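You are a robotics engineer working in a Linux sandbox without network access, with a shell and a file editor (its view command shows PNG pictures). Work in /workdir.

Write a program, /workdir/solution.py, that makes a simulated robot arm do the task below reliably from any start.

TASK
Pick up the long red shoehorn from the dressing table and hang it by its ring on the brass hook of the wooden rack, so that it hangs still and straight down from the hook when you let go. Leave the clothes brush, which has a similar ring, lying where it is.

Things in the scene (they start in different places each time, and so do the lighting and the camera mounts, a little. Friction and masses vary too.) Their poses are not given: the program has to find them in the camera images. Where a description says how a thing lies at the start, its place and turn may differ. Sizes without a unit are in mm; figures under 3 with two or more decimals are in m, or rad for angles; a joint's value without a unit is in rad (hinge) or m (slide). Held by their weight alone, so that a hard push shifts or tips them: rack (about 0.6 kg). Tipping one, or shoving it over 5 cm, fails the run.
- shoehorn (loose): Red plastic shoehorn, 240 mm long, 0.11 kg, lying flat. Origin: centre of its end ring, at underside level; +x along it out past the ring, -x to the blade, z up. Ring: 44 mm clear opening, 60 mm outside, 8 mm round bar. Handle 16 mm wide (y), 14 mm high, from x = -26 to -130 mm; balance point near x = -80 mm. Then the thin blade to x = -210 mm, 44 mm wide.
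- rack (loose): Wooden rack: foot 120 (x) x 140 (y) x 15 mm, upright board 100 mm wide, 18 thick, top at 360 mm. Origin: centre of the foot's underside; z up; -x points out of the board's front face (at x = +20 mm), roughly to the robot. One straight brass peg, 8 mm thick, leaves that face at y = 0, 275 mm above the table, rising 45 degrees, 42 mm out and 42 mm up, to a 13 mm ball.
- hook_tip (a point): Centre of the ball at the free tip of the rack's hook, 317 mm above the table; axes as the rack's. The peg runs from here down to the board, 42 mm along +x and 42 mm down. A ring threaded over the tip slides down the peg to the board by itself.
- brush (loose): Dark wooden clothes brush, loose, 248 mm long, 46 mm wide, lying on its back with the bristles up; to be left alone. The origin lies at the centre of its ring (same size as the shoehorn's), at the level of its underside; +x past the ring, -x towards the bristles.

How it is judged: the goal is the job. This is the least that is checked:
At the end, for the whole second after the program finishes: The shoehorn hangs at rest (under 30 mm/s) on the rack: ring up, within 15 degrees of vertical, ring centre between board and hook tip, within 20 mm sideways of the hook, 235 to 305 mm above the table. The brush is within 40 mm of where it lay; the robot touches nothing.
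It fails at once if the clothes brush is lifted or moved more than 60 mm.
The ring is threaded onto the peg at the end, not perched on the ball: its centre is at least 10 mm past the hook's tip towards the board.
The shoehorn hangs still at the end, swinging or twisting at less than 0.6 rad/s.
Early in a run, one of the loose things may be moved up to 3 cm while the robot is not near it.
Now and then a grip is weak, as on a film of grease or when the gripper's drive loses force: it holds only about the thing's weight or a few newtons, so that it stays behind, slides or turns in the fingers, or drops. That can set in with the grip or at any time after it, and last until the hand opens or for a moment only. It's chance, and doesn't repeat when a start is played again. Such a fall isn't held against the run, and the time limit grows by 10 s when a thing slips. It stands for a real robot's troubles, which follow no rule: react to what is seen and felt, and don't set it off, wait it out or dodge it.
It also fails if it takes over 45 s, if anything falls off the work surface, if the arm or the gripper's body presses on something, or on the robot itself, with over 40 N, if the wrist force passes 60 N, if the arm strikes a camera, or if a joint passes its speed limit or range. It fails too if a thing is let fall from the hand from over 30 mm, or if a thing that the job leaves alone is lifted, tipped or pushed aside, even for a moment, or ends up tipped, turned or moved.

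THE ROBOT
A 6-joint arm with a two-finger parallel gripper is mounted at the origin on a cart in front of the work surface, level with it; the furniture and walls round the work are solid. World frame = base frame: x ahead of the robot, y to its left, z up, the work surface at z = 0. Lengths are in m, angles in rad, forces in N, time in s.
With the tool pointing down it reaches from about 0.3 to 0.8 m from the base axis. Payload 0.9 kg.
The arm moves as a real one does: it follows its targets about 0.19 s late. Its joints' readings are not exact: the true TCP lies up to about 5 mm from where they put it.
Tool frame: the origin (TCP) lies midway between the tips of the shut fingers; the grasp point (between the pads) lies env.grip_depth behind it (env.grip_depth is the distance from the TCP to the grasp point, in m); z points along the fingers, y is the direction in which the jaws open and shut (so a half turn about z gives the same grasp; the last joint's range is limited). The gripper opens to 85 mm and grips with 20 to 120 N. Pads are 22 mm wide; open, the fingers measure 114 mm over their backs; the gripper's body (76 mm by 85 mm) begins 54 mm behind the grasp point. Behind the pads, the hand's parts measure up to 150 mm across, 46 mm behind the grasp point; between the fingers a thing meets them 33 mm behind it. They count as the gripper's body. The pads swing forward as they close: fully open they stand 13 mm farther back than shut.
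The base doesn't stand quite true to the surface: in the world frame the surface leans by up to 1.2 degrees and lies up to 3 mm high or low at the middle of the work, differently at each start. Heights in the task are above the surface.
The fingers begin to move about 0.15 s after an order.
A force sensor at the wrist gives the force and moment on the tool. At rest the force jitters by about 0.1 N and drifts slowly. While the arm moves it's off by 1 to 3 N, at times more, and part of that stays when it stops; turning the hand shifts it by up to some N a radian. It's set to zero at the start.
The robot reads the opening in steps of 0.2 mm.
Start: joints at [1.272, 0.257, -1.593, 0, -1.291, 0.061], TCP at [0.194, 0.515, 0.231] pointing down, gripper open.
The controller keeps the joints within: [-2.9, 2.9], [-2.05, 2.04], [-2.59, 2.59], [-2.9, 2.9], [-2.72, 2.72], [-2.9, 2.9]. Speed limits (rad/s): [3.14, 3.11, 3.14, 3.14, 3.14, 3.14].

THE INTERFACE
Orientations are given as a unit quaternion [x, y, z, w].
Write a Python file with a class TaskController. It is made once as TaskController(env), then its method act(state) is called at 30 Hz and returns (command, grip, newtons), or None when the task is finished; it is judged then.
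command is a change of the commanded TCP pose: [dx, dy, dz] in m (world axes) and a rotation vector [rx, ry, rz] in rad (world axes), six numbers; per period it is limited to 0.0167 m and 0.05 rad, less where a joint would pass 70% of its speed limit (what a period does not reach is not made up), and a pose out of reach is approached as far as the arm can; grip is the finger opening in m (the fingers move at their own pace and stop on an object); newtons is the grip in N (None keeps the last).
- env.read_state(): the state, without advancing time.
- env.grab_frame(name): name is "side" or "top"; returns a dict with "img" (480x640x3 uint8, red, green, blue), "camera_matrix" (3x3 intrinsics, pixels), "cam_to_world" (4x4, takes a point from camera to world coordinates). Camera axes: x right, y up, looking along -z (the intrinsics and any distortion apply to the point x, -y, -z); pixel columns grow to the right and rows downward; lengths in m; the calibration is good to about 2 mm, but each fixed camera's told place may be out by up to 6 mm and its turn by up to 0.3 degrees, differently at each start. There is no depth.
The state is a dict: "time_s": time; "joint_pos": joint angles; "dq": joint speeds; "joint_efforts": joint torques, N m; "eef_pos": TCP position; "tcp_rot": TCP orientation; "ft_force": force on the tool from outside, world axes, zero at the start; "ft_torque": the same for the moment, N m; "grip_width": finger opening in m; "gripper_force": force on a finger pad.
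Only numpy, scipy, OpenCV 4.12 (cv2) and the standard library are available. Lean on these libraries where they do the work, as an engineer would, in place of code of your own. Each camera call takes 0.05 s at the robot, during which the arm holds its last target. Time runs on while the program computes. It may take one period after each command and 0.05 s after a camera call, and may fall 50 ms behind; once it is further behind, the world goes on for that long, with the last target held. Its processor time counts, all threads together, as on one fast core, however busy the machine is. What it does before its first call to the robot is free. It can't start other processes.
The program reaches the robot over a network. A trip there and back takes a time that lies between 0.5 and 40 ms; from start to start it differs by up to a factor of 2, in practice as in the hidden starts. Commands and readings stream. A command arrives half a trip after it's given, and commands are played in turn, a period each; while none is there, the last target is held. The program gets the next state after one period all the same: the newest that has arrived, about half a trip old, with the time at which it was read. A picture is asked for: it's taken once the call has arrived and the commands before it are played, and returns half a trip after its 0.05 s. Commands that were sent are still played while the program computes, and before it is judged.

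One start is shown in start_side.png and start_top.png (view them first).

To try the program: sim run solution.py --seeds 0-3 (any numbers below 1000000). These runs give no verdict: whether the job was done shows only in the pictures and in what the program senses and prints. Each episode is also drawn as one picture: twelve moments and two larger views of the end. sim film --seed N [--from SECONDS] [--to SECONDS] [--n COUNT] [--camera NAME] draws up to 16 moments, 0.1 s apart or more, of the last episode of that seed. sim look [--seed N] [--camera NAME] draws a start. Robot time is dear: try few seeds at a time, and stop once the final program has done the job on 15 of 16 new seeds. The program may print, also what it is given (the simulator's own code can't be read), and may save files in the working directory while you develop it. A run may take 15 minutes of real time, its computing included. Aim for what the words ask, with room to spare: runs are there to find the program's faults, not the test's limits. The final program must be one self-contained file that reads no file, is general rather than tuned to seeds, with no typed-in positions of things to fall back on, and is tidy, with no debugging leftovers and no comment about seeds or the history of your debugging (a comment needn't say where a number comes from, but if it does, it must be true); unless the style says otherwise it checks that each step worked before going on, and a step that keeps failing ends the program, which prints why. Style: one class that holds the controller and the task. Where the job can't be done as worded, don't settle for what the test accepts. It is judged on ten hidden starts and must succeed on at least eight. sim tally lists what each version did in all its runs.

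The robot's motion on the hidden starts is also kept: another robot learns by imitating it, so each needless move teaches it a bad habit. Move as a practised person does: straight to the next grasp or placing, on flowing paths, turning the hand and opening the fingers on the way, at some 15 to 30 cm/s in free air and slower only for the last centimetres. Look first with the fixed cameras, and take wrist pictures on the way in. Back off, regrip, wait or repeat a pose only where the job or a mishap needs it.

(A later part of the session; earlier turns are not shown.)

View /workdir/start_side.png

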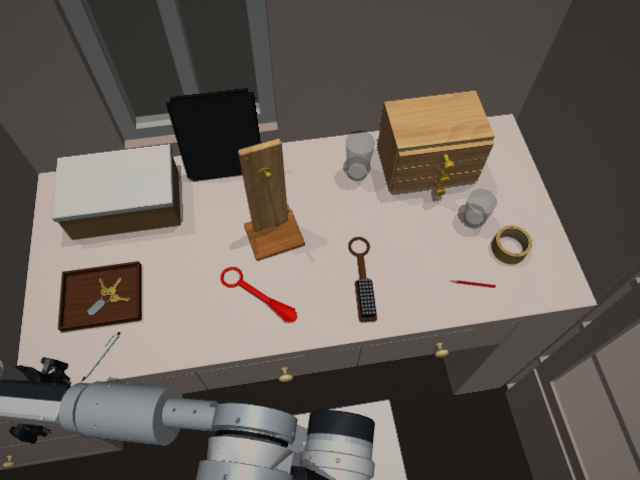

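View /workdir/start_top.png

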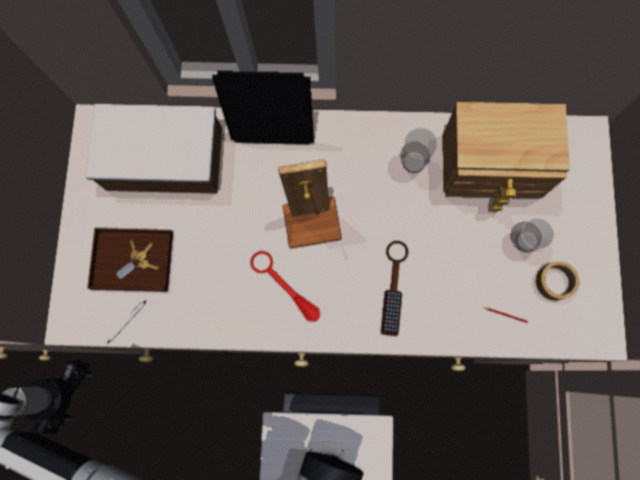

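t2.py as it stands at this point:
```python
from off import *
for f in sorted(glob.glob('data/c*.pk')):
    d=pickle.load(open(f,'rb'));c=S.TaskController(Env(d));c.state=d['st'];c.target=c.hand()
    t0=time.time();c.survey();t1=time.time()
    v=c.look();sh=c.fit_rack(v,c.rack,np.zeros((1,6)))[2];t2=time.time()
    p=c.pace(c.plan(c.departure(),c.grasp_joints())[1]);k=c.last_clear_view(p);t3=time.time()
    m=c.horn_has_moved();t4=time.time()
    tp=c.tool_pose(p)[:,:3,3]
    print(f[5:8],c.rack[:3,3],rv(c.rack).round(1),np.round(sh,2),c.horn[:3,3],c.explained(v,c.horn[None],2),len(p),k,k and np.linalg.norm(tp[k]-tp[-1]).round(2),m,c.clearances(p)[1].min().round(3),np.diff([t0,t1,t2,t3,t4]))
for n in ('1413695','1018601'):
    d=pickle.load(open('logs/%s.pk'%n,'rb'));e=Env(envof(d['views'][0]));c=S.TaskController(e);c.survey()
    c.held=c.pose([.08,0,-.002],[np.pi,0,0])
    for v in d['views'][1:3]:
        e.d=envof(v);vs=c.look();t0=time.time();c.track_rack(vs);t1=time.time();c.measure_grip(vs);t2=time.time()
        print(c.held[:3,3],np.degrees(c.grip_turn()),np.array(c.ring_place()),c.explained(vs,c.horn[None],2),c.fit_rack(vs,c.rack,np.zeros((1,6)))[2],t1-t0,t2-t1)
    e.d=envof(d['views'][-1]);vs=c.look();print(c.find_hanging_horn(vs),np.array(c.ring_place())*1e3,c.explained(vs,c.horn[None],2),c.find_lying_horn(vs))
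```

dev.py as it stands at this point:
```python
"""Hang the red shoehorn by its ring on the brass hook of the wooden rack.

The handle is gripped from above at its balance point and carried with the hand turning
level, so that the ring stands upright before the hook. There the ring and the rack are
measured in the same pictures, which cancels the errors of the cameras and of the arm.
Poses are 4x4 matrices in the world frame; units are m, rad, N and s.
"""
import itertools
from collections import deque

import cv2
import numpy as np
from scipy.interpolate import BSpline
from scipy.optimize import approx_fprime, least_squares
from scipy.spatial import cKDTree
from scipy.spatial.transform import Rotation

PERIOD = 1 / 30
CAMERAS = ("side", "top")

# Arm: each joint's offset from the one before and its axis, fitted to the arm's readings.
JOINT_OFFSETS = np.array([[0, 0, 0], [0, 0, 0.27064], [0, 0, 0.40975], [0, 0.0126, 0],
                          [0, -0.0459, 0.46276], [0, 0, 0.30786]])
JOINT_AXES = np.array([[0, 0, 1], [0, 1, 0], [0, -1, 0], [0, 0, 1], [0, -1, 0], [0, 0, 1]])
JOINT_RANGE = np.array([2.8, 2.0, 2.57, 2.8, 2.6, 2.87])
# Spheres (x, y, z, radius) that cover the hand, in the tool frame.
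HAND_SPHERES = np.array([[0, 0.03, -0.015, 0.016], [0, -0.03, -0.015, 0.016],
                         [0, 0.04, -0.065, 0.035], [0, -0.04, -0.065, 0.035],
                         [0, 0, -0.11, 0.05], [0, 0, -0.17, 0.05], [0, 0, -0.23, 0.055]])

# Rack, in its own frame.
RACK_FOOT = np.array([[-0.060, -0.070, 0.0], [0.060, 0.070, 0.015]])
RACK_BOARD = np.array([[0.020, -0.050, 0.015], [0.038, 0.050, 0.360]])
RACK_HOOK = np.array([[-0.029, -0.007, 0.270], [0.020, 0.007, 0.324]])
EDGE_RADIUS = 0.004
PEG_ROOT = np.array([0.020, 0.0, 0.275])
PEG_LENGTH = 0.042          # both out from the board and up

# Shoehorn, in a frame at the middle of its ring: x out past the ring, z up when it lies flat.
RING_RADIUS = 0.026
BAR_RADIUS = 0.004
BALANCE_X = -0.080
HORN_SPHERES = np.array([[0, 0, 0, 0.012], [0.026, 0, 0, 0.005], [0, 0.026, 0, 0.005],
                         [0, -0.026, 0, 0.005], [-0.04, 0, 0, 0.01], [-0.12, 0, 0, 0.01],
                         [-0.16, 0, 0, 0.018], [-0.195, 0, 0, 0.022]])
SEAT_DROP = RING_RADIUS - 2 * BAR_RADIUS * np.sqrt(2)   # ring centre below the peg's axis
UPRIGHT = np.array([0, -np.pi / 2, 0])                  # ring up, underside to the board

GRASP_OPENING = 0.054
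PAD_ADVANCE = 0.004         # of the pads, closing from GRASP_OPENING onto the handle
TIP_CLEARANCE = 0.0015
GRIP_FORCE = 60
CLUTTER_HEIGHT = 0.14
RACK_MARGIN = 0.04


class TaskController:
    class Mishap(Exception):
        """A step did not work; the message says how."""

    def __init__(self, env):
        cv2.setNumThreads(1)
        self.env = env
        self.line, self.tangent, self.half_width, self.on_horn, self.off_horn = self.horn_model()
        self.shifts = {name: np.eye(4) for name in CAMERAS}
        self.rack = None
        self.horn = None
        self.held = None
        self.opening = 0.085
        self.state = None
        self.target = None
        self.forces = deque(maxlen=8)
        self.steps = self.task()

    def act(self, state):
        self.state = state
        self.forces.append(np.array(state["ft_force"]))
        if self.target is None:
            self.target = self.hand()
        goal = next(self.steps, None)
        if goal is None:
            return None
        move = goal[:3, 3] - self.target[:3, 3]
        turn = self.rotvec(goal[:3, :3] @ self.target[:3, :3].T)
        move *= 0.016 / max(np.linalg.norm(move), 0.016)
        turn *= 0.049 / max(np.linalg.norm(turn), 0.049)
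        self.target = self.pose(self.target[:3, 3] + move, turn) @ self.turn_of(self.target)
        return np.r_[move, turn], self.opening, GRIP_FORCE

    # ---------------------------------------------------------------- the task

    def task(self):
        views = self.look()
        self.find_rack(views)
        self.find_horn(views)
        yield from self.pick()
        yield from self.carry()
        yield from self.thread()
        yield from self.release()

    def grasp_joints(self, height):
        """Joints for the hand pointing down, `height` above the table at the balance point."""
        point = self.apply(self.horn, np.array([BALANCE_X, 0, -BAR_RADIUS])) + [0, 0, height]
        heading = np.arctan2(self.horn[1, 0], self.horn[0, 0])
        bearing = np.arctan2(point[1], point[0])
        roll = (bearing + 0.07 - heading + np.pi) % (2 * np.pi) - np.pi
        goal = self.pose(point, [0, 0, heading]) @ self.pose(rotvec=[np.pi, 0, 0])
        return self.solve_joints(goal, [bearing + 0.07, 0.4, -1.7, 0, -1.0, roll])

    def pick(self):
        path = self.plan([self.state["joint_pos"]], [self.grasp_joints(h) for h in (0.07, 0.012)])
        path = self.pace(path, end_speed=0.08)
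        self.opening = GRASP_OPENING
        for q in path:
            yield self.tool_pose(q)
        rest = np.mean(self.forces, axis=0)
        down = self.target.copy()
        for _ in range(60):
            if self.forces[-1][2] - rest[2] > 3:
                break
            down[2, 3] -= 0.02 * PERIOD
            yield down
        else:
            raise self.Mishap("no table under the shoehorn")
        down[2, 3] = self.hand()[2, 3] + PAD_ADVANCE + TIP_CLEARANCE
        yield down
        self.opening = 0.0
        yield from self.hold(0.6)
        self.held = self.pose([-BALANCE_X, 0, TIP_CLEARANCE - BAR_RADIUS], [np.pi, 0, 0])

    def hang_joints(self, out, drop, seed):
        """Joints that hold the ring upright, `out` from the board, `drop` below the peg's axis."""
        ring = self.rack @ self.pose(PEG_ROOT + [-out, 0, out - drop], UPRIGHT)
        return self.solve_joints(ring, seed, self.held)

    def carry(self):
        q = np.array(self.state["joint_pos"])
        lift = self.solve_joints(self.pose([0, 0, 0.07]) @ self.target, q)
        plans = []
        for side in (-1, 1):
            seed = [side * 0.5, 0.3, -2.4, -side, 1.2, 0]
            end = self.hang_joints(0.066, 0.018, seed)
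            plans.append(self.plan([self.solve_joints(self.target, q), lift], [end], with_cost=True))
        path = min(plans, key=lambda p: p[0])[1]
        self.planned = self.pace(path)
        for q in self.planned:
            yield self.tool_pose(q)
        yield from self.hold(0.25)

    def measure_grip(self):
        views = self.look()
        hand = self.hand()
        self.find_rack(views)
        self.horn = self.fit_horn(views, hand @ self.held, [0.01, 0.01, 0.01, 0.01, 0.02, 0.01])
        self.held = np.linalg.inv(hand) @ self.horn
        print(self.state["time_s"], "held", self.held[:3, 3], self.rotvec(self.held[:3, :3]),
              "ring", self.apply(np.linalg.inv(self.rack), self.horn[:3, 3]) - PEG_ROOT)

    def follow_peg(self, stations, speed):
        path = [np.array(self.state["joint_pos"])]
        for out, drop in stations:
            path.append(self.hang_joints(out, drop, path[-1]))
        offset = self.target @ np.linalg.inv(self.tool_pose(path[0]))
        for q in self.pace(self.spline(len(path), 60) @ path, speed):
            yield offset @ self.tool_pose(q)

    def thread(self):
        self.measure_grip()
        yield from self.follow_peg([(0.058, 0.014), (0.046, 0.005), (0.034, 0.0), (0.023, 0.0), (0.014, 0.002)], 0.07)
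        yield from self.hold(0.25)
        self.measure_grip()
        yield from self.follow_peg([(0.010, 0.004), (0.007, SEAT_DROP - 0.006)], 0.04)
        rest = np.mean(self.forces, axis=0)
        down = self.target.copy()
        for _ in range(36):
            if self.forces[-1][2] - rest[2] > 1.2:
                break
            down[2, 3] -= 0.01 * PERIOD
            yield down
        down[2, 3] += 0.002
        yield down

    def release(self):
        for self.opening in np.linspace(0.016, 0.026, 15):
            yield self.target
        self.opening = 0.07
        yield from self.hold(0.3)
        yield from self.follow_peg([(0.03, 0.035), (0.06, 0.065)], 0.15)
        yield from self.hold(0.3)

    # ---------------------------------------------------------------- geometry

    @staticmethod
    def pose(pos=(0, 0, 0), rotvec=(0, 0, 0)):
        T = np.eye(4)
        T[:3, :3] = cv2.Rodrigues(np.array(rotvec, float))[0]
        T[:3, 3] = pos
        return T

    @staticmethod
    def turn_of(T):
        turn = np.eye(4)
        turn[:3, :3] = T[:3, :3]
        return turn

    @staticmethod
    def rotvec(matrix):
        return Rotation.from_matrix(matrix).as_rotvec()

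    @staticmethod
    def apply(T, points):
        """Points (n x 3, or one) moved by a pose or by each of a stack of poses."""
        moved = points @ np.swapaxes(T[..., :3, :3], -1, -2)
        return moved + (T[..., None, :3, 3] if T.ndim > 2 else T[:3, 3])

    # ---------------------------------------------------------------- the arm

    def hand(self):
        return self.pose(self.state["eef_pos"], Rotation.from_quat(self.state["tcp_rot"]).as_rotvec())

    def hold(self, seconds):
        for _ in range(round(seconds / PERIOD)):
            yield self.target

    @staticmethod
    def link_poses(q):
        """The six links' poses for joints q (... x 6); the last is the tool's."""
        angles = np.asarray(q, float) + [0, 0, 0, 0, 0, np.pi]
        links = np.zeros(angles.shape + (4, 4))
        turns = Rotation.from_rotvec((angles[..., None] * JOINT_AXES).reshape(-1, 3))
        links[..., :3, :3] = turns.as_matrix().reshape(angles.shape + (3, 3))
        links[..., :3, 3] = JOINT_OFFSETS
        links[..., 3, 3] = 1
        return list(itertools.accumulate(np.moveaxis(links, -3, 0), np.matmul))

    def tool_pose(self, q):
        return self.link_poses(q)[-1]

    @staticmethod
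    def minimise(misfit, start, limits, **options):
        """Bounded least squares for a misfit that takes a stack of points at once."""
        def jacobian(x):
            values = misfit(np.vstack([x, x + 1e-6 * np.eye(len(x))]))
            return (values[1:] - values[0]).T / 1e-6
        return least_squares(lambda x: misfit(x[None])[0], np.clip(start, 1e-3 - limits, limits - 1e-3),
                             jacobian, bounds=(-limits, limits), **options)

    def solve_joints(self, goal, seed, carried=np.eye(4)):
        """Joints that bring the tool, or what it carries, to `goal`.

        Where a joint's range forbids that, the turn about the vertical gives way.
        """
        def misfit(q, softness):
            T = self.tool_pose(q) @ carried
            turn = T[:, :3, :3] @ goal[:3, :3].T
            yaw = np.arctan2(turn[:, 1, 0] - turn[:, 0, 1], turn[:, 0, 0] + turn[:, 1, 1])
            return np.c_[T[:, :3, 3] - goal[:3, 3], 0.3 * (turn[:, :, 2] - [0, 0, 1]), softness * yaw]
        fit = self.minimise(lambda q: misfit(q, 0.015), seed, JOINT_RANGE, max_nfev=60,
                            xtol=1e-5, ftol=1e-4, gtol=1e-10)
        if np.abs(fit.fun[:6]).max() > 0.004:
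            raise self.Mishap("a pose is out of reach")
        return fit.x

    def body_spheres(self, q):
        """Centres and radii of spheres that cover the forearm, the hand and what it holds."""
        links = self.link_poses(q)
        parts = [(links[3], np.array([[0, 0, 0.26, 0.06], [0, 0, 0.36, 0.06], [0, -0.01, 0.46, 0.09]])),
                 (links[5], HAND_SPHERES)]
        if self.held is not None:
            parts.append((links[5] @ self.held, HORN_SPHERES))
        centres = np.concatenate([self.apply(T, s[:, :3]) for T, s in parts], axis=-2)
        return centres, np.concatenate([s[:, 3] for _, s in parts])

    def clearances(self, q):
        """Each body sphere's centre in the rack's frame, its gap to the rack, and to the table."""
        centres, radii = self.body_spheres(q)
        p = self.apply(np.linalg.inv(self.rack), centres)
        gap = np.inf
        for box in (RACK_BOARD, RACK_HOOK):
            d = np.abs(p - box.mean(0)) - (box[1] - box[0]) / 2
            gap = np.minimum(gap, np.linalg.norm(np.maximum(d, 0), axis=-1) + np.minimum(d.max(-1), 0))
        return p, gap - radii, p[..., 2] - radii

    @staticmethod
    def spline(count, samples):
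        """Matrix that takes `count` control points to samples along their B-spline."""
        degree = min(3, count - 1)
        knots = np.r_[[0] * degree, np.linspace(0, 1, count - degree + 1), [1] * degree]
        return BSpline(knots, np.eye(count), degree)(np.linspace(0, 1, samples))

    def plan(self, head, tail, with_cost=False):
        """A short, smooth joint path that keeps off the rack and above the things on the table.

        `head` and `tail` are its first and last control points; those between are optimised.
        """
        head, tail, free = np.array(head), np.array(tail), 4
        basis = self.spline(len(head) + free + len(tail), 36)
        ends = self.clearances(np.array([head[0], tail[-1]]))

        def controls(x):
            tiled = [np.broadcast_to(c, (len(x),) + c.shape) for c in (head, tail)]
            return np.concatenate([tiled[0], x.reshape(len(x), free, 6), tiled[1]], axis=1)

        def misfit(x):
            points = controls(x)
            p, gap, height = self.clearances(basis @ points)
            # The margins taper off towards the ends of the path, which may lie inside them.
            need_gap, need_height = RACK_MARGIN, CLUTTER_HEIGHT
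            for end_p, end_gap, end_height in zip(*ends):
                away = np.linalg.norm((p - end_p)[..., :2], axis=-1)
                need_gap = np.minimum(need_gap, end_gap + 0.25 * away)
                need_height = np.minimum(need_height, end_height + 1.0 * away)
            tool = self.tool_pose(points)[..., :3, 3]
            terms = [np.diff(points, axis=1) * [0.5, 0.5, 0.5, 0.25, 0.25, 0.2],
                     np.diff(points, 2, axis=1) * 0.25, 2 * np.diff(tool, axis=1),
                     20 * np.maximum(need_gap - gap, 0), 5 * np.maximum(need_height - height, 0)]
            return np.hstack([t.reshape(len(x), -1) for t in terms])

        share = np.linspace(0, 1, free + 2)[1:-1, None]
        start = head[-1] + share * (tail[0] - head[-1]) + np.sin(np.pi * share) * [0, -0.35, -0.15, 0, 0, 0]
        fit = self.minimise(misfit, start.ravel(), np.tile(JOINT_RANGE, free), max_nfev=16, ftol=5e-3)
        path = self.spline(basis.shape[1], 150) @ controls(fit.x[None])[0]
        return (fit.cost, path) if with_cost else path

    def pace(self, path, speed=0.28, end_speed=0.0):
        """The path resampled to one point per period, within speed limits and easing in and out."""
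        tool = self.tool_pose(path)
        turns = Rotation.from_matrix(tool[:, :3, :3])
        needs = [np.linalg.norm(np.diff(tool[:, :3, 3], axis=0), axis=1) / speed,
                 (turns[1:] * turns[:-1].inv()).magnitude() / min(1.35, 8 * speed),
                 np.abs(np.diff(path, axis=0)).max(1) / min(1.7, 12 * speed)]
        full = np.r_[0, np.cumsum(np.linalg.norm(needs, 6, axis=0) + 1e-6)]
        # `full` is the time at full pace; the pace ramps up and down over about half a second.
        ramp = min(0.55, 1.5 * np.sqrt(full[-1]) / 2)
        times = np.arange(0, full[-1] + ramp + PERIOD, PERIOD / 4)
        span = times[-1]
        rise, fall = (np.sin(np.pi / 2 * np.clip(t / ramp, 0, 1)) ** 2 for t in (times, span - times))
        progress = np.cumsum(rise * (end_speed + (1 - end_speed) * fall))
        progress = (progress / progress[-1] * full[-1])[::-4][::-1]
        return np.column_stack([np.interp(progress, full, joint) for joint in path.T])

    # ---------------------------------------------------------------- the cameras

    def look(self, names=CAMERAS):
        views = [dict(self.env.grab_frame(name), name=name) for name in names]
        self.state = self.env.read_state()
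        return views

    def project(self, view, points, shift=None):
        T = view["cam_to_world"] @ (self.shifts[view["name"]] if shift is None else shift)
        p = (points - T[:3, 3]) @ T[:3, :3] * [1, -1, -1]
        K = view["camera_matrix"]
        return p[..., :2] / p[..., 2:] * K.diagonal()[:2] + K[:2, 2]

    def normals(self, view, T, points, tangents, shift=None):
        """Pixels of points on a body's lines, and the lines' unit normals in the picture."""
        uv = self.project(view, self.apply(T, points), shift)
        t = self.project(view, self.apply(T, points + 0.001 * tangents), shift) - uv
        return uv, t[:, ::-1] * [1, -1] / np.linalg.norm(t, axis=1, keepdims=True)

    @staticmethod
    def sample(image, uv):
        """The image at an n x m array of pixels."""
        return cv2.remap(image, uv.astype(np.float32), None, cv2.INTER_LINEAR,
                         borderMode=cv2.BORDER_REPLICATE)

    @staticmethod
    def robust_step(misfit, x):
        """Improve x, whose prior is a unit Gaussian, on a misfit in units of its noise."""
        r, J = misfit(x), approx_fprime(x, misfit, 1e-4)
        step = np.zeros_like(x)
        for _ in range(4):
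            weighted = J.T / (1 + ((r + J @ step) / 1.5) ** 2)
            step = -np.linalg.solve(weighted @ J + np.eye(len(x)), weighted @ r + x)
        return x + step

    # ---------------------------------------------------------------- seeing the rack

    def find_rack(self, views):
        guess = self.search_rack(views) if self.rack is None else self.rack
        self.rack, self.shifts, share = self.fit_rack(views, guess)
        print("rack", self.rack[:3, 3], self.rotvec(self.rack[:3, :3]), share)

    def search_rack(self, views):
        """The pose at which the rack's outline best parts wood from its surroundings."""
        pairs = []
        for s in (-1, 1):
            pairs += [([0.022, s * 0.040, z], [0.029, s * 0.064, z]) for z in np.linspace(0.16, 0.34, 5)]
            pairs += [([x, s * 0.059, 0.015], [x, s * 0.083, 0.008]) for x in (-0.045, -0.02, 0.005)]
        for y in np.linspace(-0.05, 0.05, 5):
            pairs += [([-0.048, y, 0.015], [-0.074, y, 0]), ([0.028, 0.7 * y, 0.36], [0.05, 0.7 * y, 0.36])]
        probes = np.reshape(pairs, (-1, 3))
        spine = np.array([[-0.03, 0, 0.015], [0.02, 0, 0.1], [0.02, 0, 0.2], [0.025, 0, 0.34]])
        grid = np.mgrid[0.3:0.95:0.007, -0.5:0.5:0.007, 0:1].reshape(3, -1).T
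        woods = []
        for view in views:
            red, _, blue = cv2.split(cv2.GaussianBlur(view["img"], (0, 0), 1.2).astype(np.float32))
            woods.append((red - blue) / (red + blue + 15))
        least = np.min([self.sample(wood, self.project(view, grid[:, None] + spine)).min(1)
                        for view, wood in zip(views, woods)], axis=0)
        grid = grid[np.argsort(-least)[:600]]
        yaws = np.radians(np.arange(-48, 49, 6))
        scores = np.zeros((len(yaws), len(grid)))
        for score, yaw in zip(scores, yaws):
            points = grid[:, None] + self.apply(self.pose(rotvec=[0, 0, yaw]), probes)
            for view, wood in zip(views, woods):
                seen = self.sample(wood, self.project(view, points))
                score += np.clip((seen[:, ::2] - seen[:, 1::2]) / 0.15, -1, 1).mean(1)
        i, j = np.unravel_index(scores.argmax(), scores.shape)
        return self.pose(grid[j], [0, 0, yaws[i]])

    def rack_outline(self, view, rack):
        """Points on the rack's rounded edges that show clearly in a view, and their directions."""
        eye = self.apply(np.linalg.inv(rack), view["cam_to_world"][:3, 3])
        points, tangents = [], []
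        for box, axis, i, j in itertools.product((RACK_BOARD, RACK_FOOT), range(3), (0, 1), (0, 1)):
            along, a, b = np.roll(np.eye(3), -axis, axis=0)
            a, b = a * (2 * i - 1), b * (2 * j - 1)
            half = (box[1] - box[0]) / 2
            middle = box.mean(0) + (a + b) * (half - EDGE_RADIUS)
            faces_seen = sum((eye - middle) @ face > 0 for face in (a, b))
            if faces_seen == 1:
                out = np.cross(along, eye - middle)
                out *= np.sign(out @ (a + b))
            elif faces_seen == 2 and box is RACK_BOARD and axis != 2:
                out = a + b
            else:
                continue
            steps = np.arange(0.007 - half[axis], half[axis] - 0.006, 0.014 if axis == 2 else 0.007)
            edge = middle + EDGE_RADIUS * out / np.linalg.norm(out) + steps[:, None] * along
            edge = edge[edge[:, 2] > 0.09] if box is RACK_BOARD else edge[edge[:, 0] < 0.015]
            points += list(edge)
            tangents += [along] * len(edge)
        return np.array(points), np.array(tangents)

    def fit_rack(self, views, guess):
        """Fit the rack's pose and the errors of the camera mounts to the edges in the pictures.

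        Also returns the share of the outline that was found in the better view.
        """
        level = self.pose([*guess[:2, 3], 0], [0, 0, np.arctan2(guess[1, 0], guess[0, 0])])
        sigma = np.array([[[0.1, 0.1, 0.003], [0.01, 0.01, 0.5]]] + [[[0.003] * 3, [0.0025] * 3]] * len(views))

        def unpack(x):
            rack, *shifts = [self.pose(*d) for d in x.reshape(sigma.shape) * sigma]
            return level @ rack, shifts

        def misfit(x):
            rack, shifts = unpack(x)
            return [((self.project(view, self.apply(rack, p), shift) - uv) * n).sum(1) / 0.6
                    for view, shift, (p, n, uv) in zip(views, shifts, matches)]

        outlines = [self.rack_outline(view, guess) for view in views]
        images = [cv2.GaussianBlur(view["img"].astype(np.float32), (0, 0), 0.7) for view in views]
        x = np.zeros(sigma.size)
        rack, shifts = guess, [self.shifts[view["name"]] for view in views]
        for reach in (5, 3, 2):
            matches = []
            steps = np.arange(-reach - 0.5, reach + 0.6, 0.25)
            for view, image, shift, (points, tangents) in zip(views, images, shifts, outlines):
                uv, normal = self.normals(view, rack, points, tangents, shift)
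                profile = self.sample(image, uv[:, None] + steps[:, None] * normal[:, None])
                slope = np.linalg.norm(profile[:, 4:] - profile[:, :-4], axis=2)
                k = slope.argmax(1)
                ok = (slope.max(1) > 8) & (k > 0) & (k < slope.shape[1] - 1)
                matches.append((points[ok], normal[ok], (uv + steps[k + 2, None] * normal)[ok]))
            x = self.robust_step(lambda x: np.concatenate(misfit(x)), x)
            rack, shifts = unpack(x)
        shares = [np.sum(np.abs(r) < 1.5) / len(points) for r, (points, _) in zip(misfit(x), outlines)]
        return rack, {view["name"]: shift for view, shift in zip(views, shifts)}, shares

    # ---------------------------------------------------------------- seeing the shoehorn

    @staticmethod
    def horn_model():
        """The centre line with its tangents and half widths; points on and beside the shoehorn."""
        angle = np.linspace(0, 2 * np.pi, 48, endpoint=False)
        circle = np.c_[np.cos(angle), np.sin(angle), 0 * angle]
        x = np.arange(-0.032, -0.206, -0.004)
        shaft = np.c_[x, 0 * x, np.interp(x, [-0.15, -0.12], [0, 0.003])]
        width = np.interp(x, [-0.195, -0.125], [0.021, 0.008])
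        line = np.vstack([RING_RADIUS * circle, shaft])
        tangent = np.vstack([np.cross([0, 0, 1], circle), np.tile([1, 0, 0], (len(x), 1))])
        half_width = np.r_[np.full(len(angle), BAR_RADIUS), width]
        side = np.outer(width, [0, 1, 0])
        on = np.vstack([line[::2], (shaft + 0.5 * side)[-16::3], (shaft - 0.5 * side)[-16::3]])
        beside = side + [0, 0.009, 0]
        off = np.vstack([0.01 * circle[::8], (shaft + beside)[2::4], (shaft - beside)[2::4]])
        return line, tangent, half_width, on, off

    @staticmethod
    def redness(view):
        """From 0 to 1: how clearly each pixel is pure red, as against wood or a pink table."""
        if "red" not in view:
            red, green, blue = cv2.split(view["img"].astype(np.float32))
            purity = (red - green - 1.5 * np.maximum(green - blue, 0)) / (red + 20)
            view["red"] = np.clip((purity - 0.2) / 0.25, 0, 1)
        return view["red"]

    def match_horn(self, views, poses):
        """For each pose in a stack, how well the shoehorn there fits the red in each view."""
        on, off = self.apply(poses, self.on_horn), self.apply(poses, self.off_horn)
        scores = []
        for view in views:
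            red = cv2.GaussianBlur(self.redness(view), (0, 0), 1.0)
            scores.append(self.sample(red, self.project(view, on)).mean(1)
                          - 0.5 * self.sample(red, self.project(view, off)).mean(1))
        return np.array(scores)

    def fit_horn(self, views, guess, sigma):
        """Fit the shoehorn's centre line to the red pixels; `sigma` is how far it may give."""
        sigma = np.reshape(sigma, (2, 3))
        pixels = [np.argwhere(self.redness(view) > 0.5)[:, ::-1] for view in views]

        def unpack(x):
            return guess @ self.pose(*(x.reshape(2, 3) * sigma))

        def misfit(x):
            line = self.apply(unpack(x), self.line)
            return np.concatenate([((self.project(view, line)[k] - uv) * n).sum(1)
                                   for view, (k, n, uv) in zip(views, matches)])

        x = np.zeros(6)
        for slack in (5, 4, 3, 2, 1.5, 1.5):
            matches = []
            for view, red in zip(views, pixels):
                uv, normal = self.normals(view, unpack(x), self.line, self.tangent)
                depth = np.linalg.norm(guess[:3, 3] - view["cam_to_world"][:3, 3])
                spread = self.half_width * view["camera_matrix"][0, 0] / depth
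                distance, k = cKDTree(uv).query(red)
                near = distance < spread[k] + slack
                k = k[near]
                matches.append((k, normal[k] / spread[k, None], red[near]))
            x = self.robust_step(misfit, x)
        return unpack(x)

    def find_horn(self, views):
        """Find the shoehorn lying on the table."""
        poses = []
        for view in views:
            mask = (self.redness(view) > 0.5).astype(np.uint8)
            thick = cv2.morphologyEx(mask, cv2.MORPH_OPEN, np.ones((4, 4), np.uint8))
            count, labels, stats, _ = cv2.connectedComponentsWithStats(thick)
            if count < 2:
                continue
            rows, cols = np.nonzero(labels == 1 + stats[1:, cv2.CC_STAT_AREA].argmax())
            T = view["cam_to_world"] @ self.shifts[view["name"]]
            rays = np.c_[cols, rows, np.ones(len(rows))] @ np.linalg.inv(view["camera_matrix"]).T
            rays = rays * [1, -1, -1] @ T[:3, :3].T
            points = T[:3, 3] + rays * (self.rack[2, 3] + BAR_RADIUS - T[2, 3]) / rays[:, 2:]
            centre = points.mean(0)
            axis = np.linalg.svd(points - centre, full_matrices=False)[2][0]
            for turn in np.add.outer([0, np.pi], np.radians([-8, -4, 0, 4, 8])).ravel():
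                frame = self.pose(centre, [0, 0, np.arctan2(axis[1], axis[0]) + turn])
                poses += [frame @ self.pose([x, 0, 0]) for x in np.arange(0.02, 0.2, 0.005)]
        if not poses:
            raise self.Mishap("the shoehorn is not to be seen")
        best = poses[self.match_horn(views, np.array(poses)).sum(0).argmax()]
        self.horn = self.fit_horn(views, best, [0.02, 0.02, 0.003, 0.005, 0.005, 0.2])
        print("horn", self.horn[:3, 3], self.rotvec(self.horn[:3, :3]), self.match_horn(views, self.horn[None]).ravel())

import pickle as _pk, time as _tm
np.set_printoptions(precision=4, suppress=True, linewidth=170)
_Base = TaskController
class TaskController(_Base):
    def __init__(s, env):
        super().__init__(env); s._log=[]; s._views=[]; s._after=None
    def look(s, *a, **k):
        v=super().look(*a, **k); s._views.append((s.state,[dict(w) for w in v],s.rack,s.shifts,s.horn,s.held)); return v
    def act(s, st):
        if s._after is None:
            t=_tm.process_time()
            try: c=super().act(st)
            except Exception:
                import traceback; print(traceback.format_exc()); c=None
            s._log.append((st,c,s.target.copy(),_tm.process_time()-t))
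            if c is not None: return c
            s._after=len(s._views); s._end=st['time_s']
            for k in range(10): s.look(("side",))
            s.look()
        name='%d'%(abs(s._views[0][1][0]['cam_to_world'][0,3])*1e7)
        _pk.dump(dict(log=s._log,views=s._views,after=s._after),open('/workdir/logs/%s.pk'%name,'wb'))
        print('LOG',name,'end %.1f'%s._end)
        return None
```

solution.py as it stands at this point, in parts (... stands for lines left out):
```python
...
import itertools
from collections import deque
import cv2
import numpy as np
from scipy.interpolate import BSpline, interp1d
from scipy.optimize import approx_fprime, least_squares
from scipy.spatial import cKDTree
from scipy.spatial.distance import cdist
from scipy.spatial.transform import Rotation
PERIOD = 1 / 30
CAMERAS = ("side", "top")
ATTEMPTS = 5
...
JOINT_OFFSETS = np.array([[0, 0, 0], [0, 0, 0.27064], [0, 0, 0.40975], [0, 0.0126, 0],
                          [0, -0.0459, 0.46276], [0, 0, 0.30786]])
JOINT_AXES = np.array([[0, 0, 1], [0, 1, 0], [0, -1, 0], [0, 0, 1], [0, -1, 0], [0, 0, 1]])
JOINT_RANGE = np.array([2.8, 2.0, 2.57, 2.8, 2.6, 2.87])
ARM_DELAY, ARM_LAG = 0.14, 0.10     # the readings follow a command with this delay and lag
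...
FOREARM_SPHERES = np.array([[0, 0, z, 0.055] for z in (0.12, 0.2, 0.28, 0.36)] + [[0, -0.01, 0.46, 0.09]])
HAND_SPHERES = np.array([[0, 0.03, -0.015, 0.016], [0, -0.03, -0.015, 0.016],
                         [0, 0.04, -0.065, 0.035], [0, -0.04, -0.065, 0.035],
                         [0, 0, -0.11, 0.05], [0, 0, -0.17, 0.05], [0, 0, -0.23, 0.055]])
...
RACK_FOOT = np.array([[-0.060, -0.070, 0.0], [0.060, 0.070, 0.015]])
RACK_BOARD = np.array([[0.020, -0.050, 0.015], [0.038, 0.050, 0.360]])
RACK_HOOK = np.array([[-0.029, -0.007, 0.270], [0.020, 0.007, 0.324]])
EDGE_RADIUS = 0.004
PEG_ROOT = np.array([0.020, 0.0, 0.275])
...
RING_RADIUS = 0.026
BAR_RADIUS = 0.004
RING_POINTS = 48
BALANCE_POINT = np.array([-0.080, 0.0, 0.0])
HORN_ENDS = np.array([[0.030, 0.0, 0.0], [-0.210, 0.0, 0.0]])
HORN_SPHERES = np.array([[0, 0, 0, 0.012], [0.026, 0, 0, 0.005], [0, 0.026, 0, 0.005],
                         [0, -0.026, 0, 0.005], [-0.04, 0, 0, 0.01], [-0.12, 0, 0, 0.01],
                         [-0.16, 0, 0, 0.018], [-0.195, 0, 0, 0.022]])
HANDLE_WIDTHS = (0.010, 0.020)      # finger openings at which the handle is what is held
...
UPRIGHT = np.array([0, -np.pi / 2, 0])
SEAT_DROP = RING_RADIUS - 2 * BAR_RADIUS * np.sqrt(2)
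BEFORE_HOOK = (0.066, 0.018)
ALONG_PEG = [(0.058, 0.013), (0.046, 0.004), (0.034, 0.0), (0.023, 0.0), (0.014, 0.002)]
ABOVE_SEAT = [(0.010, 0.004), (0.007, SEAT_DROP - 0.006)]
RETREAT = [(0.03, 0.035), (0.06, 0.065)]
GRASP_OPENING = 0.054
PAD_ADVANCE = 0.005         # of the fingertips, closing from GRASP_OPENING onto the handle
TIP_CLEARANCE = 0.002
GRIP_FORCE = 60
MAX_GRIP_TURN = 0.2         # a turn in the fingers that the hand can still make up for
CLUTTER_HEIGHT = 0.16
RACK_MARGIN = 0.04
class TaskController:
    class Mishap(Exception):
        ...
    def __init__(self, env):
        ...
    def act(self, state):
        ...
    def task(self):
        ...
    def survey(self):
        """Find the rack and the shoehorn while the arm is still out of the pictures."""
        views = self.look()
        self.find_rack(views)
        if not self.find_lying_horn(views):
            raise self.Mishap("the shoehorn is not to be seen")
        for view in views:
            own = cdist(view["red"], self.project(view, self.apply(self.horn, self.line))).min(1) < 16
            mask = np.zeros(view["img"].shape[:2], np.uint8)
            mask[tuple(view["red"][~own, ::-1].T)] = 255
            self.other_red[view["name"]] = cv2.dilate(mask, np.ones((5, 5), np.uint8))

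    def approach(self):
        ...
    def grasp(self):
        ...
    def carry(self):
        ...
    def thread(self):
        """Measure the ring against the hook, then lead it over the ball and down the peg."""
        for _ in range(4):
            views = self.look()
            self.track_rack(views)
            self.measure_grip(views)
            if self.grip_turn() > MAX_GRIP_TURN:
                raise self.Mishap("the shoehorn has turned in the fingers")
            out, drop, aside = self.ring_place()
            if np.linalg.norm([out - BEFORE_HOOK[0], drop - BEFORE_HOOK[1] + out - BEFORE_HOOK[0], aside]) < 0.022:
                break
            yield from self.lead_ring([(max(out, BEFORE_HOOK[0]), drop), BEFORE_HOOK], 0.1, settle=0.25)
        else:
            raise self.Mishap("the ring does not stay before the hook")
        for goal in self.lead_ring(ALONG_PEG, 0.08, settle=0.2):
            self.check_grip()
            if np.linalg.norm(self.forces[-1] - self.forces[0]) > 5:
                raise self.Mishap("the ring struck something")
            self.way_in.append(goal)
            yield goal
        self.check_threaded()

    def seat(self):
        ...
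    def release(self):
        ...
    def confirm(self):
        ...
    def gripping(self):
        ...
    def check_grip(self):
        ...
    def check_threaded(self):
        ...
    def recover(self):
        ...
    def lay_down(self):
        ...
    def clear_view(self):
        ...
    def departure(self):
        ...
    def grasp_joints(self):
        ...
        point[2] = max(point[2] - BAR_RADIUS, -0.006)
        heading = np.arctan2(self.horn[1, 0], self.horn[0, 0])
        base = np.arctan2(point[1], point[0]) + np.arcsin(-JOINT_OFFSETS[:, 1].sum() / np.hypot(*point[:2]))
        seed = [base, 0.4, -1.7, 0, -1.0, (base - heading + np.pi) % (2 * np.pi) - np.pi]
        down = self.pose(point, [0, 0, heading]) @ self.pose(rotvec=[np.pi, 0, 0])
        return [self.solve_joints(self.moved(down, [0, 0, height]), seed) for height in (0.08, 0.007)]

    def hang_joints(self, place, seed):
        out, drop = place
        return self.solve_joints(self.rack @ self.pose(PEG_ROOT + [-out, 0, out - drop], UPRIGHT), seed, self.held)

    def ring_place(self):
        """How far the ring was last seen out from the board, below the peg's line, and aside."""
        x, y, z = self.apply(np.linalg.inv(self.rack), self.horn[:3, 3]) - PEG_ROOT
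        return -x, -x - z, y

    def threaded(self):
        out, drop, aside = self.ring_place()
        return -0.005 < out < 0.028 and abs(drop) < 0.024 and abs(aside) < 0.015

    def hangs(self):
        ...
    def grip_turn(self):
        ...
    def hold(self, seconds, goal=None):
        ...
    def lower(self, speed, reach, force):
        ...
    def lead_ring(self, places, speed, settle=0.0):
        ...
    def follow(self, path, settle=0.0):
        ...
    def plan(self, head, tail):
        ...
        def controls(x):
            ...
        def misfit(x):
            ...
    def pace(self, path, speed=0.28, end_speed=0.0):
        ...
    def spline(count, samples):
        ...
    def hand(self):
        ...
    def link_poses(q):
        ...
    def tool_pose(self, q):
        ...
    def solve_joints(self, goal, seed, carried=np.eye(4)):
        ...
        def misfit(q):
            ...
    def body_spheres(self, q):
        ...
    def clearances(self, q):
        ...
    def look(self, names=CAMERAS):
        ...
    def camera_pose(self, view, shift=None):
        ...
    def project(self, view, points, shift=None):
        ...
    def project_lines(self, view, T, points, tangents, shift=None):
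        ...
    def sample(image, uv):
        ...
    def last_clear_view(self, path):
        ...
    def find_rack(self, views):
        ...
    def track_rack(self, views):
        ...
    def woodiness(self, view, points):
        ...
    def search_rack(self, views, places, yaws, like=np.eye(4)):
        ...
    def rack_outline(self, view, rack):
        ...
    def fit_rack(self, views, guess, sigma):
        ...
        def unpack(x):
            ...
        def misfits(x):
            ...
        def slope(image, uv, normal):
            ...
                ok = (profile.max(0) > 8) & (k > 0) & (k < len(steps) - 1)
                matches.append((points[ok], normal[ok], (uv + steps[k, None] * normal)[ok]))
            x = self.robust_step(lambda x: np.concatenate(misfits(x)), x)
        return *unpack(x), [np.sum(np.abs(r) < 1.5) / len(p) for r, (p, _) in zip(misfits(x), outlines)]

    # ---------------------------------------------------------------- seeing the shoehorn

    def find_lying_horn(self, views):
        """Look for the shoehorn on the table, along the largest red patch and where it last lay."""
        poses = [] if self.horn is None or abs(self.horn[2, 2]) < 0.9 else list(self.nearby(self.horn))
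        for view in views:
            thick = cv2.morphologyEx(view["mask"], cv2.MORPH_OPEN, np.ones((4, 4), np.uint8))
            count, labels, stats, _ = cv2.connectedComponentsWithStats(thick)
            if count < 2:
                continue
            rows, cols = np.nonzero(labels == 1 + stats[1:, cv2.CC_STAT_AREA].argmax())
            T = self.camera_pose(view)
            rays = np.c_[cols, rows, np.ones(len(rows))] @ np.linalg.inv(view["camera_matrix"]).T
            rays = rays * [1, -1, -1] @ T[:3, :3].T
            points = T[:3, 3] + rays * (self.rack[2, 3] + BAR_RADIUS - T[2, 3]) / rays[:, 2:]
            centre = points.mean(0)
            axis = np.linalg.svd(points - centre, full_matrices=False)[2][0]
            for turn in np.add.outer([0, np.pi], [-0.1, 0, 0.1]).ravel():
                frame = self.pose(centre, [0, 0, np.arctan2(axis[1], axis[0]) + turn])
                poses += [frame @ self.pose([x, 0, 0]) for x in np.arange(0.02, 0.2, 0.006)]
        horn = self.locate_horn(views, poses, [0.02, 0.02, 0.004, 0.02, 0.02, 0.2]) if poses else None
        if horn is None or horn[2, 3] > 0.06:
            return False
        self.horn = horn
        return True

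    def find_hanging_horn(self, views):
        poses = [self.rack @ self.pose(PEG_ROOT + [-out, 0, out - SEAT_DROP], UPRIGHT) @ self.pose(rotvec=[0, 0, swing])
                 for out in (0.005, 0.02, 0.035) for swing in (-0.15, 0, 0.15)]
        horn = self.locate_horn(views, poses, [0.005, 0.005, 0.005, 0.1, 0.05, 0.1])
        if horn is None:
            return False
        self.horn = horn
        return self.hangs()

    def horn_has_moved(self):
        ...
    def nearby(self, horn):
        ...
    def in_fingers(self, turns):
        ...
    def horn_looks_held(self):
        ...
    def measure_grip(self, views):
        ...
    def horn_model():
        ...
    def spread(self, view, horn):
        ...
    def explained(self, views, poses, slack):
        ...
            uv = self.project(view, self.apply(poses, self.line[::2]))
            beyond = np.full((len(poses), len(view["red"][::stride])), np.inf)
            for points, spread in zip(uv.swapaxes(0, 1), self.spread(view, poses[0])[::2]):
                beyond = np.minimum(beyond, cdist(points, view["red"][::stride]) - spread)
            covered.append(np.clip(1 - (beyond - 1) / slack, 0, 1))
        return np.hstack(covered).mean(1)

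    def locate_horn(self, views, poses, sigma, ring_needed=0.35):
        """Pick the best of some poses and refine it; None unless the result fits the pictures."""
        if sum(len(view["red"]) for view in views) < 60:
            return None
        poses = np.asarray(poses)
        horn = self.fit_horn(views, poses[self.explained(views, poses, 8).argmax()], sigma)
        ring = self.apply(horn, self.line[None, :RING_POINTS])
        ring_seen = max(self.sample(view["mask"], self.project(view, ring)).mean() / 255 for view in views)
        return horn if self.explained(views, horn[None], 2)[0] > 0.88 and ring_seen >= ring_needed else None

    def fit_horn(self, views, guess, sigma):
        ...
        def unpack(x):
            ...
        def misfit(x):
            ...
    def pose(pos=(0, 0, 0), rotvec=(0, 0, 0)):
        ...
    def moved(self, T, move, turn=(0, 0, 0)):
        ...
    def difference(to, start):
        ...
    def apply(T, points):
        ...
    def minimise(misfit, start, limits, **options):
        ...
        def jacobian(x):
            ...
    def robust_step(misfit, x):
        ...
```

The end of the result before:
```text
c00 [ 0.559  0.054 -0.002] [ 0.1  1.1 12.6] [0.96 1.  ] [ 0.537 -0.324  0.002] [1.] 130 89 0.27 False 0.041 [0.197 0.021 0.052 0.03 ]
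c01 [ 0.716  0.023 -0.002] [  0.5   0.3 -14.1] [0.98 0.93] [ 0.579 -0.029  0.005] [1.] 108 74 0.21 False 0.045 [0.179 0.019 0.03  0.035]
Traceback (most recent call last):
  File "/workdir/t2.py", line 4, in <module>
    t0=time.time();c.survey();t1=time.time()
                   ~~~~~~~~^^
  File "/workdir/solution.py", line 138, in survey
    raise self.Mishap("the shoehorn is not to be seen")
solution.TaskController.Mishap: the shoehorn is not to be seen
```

```bash
cd /workdir; python3 - <<'E'
s=open('solution.py').read()
s=s.replace("def locate_horn(self, views, poses, sigma, ring_needed=0.35):","def locate_horn(self, views, poses, sigma, ring_needed=0.35, red_needed=0.88):")
s=s.replace("[0] > 0.88 and ring_seen","[0] > red_needed and ring_seen")
s=s.replace("""        horn = self.locate_horn(views, poses, [0.02, 0.02, 0.004, 0.02, 0.02, 0.2]) if poses else None
""","""        if not poses:
            return False
        horn = self.locate_horn(views, poses, [0.02, 0.02, 0.004, 0.02, 0.02, 0.2], **demands)
""").replace("def find_lying_horn(self, views):","def find_lying_horn(self, views, **demands):")
s=s.replace("""        if not self.find_lying_horn(views):
            raise self.Mishap("the shoehorn is not""","""        if not self.find_lying_horn(views, ring_needed=0.6, red_needed=0.5):
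            raise self.Mishap("the shoehorn is not""")
open('solution.py','w').write(s)
E
export OMP_NUM_THREADS=1 OPENBLAS_NUM_THREADS=1; python3 t2.py
```

```text
c00 [ 0.559  0.054 -0.002] [ 0.1  1.1 12.6] [0.96 1.  ] [ 0.537 -0.324  0.002] [1.] 130 89 0.27 False 0.041 [0.225 0.017 0.057 0.049]
c01 [ 0.716  0.023 -0.002] [  0.5   0.3 -14.1] [0.98 0.93] [ 0.579 -0.029  0.005] [1.] 108 74 0.21 False 0.045 [0.206 0.015 0.03  0.04 ]
c02 [ 0.705  0.022 -0.002] [-0.1 -1.   2. ] [1.   0.96] [ 0.419 -0.33  -0.001] [1.] 116 90 0.15 False 0.188 [0.237 0.015 0.054 0.029]
c03 [ 0.706  0.068 -0.   ] [  0.7  -0.2 -12.2] [0.9  0.87] [ 0.371 -0.21   0.006] [1.] 121 98 0.12 False 0.184 [0.179 0.016 0.042 0.03 ]
c04 [ 0.613  0.127 -0.002] [ 1.   0.2 -8.3] [0.99 0.97] [ 0.474 -0.301  0.003] [1.] 130 101 0.17 False 0.067 [0.169 0.014 0.045 0.028]
c05 [ 0.591 -0.029 -0.003] [-0.2  0.9 -0.2] [0.99 1.  ] [0.378 0.255 0.002] [1.] 86 70 0.06 False 0.241 [0.188 0.014 0.035 0.027]
c06 [ 0.617 -0.075 -0.   ] [ 0.9 -0.5 -8. ] [0.93 0.97] [ 0.598 -0.246  0.005] [1.] 121 83 0.25 False 0.039 [0.18  0.017 0.042 0.028]
c07 [0.618 0.015 0.002] [ -0.    0.8 -11.6] [0.92 0.97] [0.511 0.173 0.009] [1.] 83 53 0.18 False 0.078 [0.179 0.015 0.034 0.027]
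c08 [ 0.685 -0.024 -0.002] [-0.2  0.5  8.2] [0.99 0.97] [0.544 0.243 0.005] [1.] 71 55 0.06 False 0.275 [0.17  0.014 0.031 0.03 ]
c09 [ 0.635  0.098 -0.004] [-0.2  0.8  5.9] [1.   0.96] [0.438 0.161 0.006] [1.] 103 87 0.06 False 0.108 [0.167 0.014 0.032 0.027]
c10 [ 0.611 -0.11   0.001] [  0.5   0.8 -10.2] [0.93 0.96] [ 0.471 -0.268  0.009] [1.] 112 84 0.16 False 0.083 [0.165 0.014 0.028 0.028]
c11 [ 0.568 -0.034 -0.001] [ -0.3   0.5 -13.7] [0.97 0.97] [0.445 0.246 0.007] [1.] 83 66 0.07 False 0.166 [0.205 0.024 0.045 0.038]
c12 [ 0.54   0.157 -0.003] [-0.5 -0.7 -9.8] [0.98 1.  ] [ 0.543 -0.305  0.013] [1.] 121 97 0.13 False 0.039 [0.222 0.014 0.076 0.028]
c13 [ 0.704  0.139 -0.001] [ 0.2  0.7 -7. ] [1.   0.94] [ 0.444 -0.13   0.008] [1.] 116 96 0.1 False 0.151 [0.182 0.014 0.03  0.034]
c92 [ 0.694  0.085 -0.001] [ 0.4 -0.8 -3.8] [1.   0.98] [0.419 0.139 0.002] [1.] 92 76 0.06 False 0.208 [0.187 0.014 0.034 0.038]
c92 [0.637 0.028 0.   ] [-0.5 -0.7 10.7] [0.99 0.96] [0.472 0.14  0.004] [1.] 90 74 0.06 False 0.062 [0.245 0.024 0.047 0.043]
c92 [ 0.707  0.059 -0.003] [  0.7  -0.5 -12.5] [0.98 0.97] [0.52  0.327 0.003] [1.] 70 54 0.06 False 0.321 [0.177 0.015 0.042 0.027]
c92 [ 0.681 -0.052 -0.001] [ -0.6  -0.3 -11.5] [0.95 0.92] [ 0.45  -0.11   0.006] [1.] 110 78 0.2 False 0.081 [0.179 0.015 0.028 0.027]
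c92 [ 0.623  0.076 -0.004] [  0.9   0.2 -13.3] [0.99 0.98] [0.469 0.252 0.004] [1.] 78 50 0.16 False 0.09 [0.171 0.014 0.032 0.028]
c92 [ 0.695 -0.112 -0.001] [-0.5  0.3 -4.4] [0.99 0.98] [ 0.514 -0.19   0.009] [1.] 120 84 0.23 False 0.098 [0.267 0.013 0.03  0.027]
c92 [ 0.646  0.092 -0.001] [ 0.9 -0.4  0.3] [0.99 0.99] [ 0.607 -0.35   0.003] [1.] 125 98 0.16 False 0.086 [0.164 0.014 0.035 0.028]
c92 [ 0.599  0.001 -0.003] [-0.9 -0.6  0.8] [0.91 0.82] [ 0.476  0.31  -0.001] [1.] 74 44 0.18 False 0.159 [0.165 0.013 0.047 0.027]
c92 [ 0.664 -0.074 -0.001] [ 0.8  0.  -2.6] [0.99 1.  ] [0.542 0.29  0.006] [1.] 68 52 0.06 False 0.324 [0.226 0.015 0.04  0.027]
c92 [ 0.623 -0.123 -0.   ] [-0.4  1.  -3.4] [0.96 0.95] [ 0.504 -0.476  0.004] [1.] 133 102 0.19 False 0.072 [0.175 0.014 0.046 0.027]
c92 [ 0.675 -0.009 -0.001] [-0.3  0.4  4. ] [0.98 1.  ] [0.499 0.344 0.005] [1.] 75 46 0.17 False 0.223 [0.244 0.016 0.037 0.028]
c93 [ 0.687  0.026 -0.004] [ -0.4   1.2 -11.9] [0.98 0.98] [0.447 0.218 0.006] [1.] 102 86 0.06 False 0.234 [0.216 0.013 0.04  0.027]
[ 0.075 -0.003 -0.004] 1.0944448597353358 [0.067 0.025 0.002] [1.] [np.float64(0.7830188679245284), np.float64(0.7735849056603774)] 0.008485555648803711 0.02628326416015625
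[ 0.074 -0.004 -0.004] 0.9365691027716095 [0.013 0.003 0.001] [1.] [np.float64(0.8584905660377359), np.float64(0.7641509433962265)] 0.008376598358154297 0.02389240264892578
True [ 1.648  9.288 -0.143] [1.] False
[ 0.058 -0.002 -0.001] 1.3285462493370612 [ 0.067  0.044 -0.007] [1.] [np.float64(0.7830188679245284), np.float64(0.8878504672897196)] 0.013200044631958008 0.02390265464782715
[ 0.056 -0.003 -0.002] 1.399527586637561 [ 0.014  0.005 -0.001] [1.] [np.float64(0.7547169811320755), np.float64(0.822429906542056)] 0.008045673370361328 0.025211811065673828
True [ 4.283 14.069 -0.38 ] [1.] False
```

```bash
cd /workdir; python3 - <<'E'
s=open('solution.py').read()
s=s.replace("""            out, drop, aside = self.ring_place()
            if np.linalg.norm([out - BEFORE_HOOK[0], drop - BEFORE_HOOK[1] + out - BEFORE_HOOK[0], aside]) < 0.022:
                break
""","""            if np.linalg.norm(self.horn[:3, 3] - self.ring_pose(BEFORE_HOOK)[:3, 3]) < 0.022:
                break
            out, drop, _ = self.ring_place()
""")
s=s.replace("""    def hang_joints(self, place, seed):
        out, drop = place
        return self.solve_joints(self.rack @ self.pose(PEG_ROOT + [-out, 0, out - drop], UPRIGHT), seed, self.held)
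""","""    def ring_pose(self, place):
        out, drop = place
        return self.rack @ self.pose(PEG_ROOT + [-out, 0, out - drop], UPRIGHT)

    def hang_joints(self, place, seed):
        return self.solve_joints(self.ring_pose(place), seed, self.held)
""")
s=s.replace("self.rack @ self.pose(PEG_ROOT + [-out, 0, out - SEAT_DROP], UPRIGHT) @ self","self.ring_pose((out, SEAT_DROP)) @ self")
open('solution.py','w').write(s)
E
cat > wrap.txt <<'E'

import pickle as _pk, time as _tm
np.set_printoptions(precision=1, suppress=True, linewidth=200)
_Base = TaskController
def _mm(x): return np.array(x)*1e3
class TaskController(_Base):
    def __init__(s, env):
        super().__init__(env); s._log=[]; s._views=[]; s._after=None; s._o=[]
    def say(s,*a): s._o.append('%.1f '%s.state['time_s']+' '.join(str(x) for x in a))
    def look(s, *a, **k):
        v=super().look(*a, **k); s._views.append((s.state,[{k:w[k] for k in('img','name','camera_matrix','cam_to_world')} for w in v],s.rack,s.shifts,s.horn,s.held)); return v
    def measure_grip(s,v):
        super().measure_grip(v); s.say('held',_mm(s.held[:3,3]),'turn %.1f'%np.degrees(s.grip_turn()),'ring',_mm(s.ring_place()))
    def horn_has_moved(s):
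        a=s.horn[:3,3].copy(); r=super().horn_has_moved()
        if r: s.say('MOVED',_mm(s.horn[:3,3]-a))
        return r
    def track_rack(s,v):
        a=s.rack; super().track_rack(v)
        if a is not s.rack: s.say('RACKMOVED',_mm(s.rack[:3,3]-a[:3,3]))
    def lower(s,**k):
        z=s.target[2,3]; r=yield from super().lower(**k); s.say('lower',r,'%.1f'%((z-s.state['eef_pos'][2])*1e3)); return r
    def act(s, st):
        if s._after is None:
            t=_tm.process_time()
            try: c=super().act(st)
            except Exception:
                import traceback; print(traceback.format_exc()); c=None
            s._log.append((st,c,s.target.copy(),_tm.process_time()-t))
            if c is not None: return c
            s._after=len(s._views); s._end=st['time_s']
        name='%d'%(abs(s._views[0][1][0]['cam_to_world'][0,3])*1e7)
        print(' | '.join(s._o))
        tilt=[]
        try:
            g=s.horn
            for k in range(8):
                h=s.fit_horn(s.look(("side",)),g,np.array([.001,.005,.001,.01,.005,.1])); tilt.append(np.degrees(h[:3,0]@s.rack[:3,1]))
            ok=s.find_hanging_horn(s.look())
            print('HANGS' if ok else 'NOT HANGING',_mm(s.ring_place()),'tilt %.1f swing p-p %.2f deg'%(np.mean(tilt),np.ptp(tilt)),'LOG',name,'end %.1f'%s._end,'rack',_mm(s.rack[:2,3]))
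        except Exception as e: print('ERR',e,name)
        _pk.dump(dict(log=s._log,views=s._views,after=s._after),open('/workdir/logs/%s.pk'%name,'wb'))
        return None
E
cat > go.sh <<'E'
cat solution.py wrap.txt $2 > dev.py; sim run dev.py --seeds $1 | grep -v -e 'printed:' | sed 's/peaks (.*limit)//'
E
sh go.sh 1-8
```

```text
seed 1: ran (12.4 s, 0.57 s of it while the program computed)
  : {'wrist_N': 20.82, 'joint_speed': 0.68}
    7.6 s: the arm left its path
    8.2 s: the arm left its path
    9.0 s: the arm left its path
    9.7 s: the arm left its path
    10.4 s: the arm left its path
    Giving up after 5 attempts, for the reasons above.
    5.4 lower True 7.7 | 8.2 held [57.2 -1.5 -3. ] turn 0.4 ring [  74.2  118.  -330.6] | 9.0 held [57.5 -0.9 -4. ] turn 0.6 ring [  74.6  118.3 -330.6] | 9.7 held [57.1 -1.5 -3. ] turn 0.5 ring [  74.4  119.5 -330.8] | 10.4 held [57.1 -1.5 -3. ] turn 0.5 ring [  74.4  119.5 -330.8]
    NOT HANGING [  74.4  119.5 -330.8] tilt 30.7 swing p-p 0.04 deg LOG 1018601 end 10.3 rack [558.5  53.7]
seed 2: ran (16.99 s, 0.28 s of it while the program computed)
  : {'wrist_N': 31.05, 'joint_speed': 0.54}
    5.4 lower True 16.0 | 5.7 RACKMOVED [ 9.7 27.3  0. ] | 9.7 held [92.3 -6.6  1.4] turn 1.8 ring [63.3  4.1  6.2] | 11.5 held [91.5 -7.7  1.7] turn 1.0 ring [14.   3.9  2.5] | 13.1 lower True 5.4
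    HANGS [ 5.2 12.6  0. ] tilt 0.5 swing p-p 0.08 deg LOG 1238852 end 14.9 rack [715.3  95.2]
seed 3: ran (15.92 s, 0.22 s of it while the program computed)
  : {'wrist_N': 30.38, 'joint_speed': 0.42}
    5.1 lower True 12.5 | 8.9 held [79.4  2.6 -0.6] turn 1.4 ring [65.2 18.7 -2.5] | 10.7 held [80.5  1.3 -1. ] turn 1.2 ring [14.3  2.3  2.7] | 12.1 lower True 2.6
    HANGS [ 3.6 11.6 -0.2] tilt -0.2 swing p-p 0.12 deg LOG 1686181 end 13.9 rack [705.   22.3]
seed 4: ran (11.27 s, 0.72 s of it while the program computed)
  : {'wrist_N': 27.89, 'joint_speed': 0.67}
    6.4 s: the arm left its path
    7.0 s: the arm left its path
    7.7 s: the arm left its path
    8.5 s: the arm left its path
    9.2 s: the arm left its path
    Giving up after 5 attempts, for the reasons above.
    3.8 lower True 6.6 | 7.0 held [82.5 -2.8  2.9] turn 1.5 ring [136.2 234.  284.8] | 7.7 held [82.6 -2.5  2.8] turn 1.7 ring [136.2 234.7 284.8] | 8.5 held [82.6 -2.6  2.6] turn 2.0 ring [136.3 234.9 284.7] | 9.2 held [82.5 -2.6  2.6] turn 2.0 ring [136.3 234.9 284.7]
    NOT HANGING [136.3 234.9 284.7] tilt 47.7 swing p-p 0.02 deg LOG 1193410 end 9.1 rack [590.9 -29.1]
seed 5: ran (18.11 s, 0.12 s of it while the program computed)
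  : {'wrist_N': 16.73, 'joint_speed': 0.5}
    3.7 MOVED [ 18.9 -13.2  -0.2] | 6.2 lower True 15.2 | 10.9 held [74.4 -1.4 -1. ] turn 0.5 ring [65.7 25.   1.8] | 12.7 held [75.  -1.8 -2.1] turn 0.0 ring [15.4  3.4  1.3] | 14.3 lower True 4.5
    HANGS [ 4.5 13.2 -0. ] tilt 0.7 swing p-p 0.05 deg LOG 1127982 end 16.1 rack [613.2 126.7]
seed 6: ran (14.69 s, 0.1 s of it while the program computed)
  : {'wrist_N': 37.29, 'joint_speed': 0.43}
    3.9 lower True 12.5 | 7.4 held [77.9 -3.2 -1.2] turn 0.5 ring [65.9 20.2  4.5] | 9.1 held [79.3 -2.9 -1.8] turn 0.3 ring [14.5  1.8  0.1] | 10.8 lower True 5.1
    HANGS [ 4.2 14.2 -0.4] tilt 0.2 swing p-p 0.14 deg LOG 1196893 end 12.6 rack [618.1  14.5]
seed 7: ran (23.62 s, 0.2 s of it while the program computed)
  : {'wrist_N': 21.03, 'joint_speed': 0.54}
    6.5 s: the shoehorn slipped out of the fingers
    5.3 lower True 14.2 | 5.7 RACKMOVED [23.   8.1 -0. ] | 13.0 lower True 14.1 | 16.6 held [76.9 -2.3 -0.6] turn 0.1 ring [64.7 20.6  2.7] | 18.3 held [77.6 -4.2 -1. ] turn 0.3 ring [14.5  3.2  4.1] | 19.7 lower True 3.6
    HANGS [ 5.  12.8 -0.3] tilt -0.1 swing p-p 0.21 deg LOG 1523534 end 21.6 rack [639.8 -67.1]
seed 8: ran (14.82 s, 0.2 s of it while the program computed)
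  : {'wrist_N': 23.37, 'joint_speed': 0.44}
    2.1 MOVED [16.4  4.8 -0. ] | 3.9 lower True 11.8 | 7.6 held [86.4  4.5 -2.1] turn 1.4 ring [66.2 12.8 -3. ] | 9.3 held [86.7  3.3 -2.3] turn 1.0 ring [14.1  3.3  1.3] | 10.8 lower True 4.2
    HANGS [ 4.3 12.7 -0. ] tilt -0.5 swing p-p 0.44 deg LOG 1039902 end 12.7 rack [685.4 -23.8]
seed 1 drawn, picture: /workdir/pics/film_37_1.png
seed 2 drawn, picture: /workdir/pics/film_37_2.png
seed 3 drawn, picture: /workdir/pics/film_37_3.png
seed 4 drawn, picture: /workdir/pics/film_37_4.png
seed 5 drawn, picture: /workdir/pics/film_37_5.png
seed 6 drawn, picture: /workdir/pics/film_37_6.png
seed 7 drawn, picture: /workdir/pics/film_37_7.png
seed 8 drawn, picture: /workdir/pics/film_37_8.png
8 run
```

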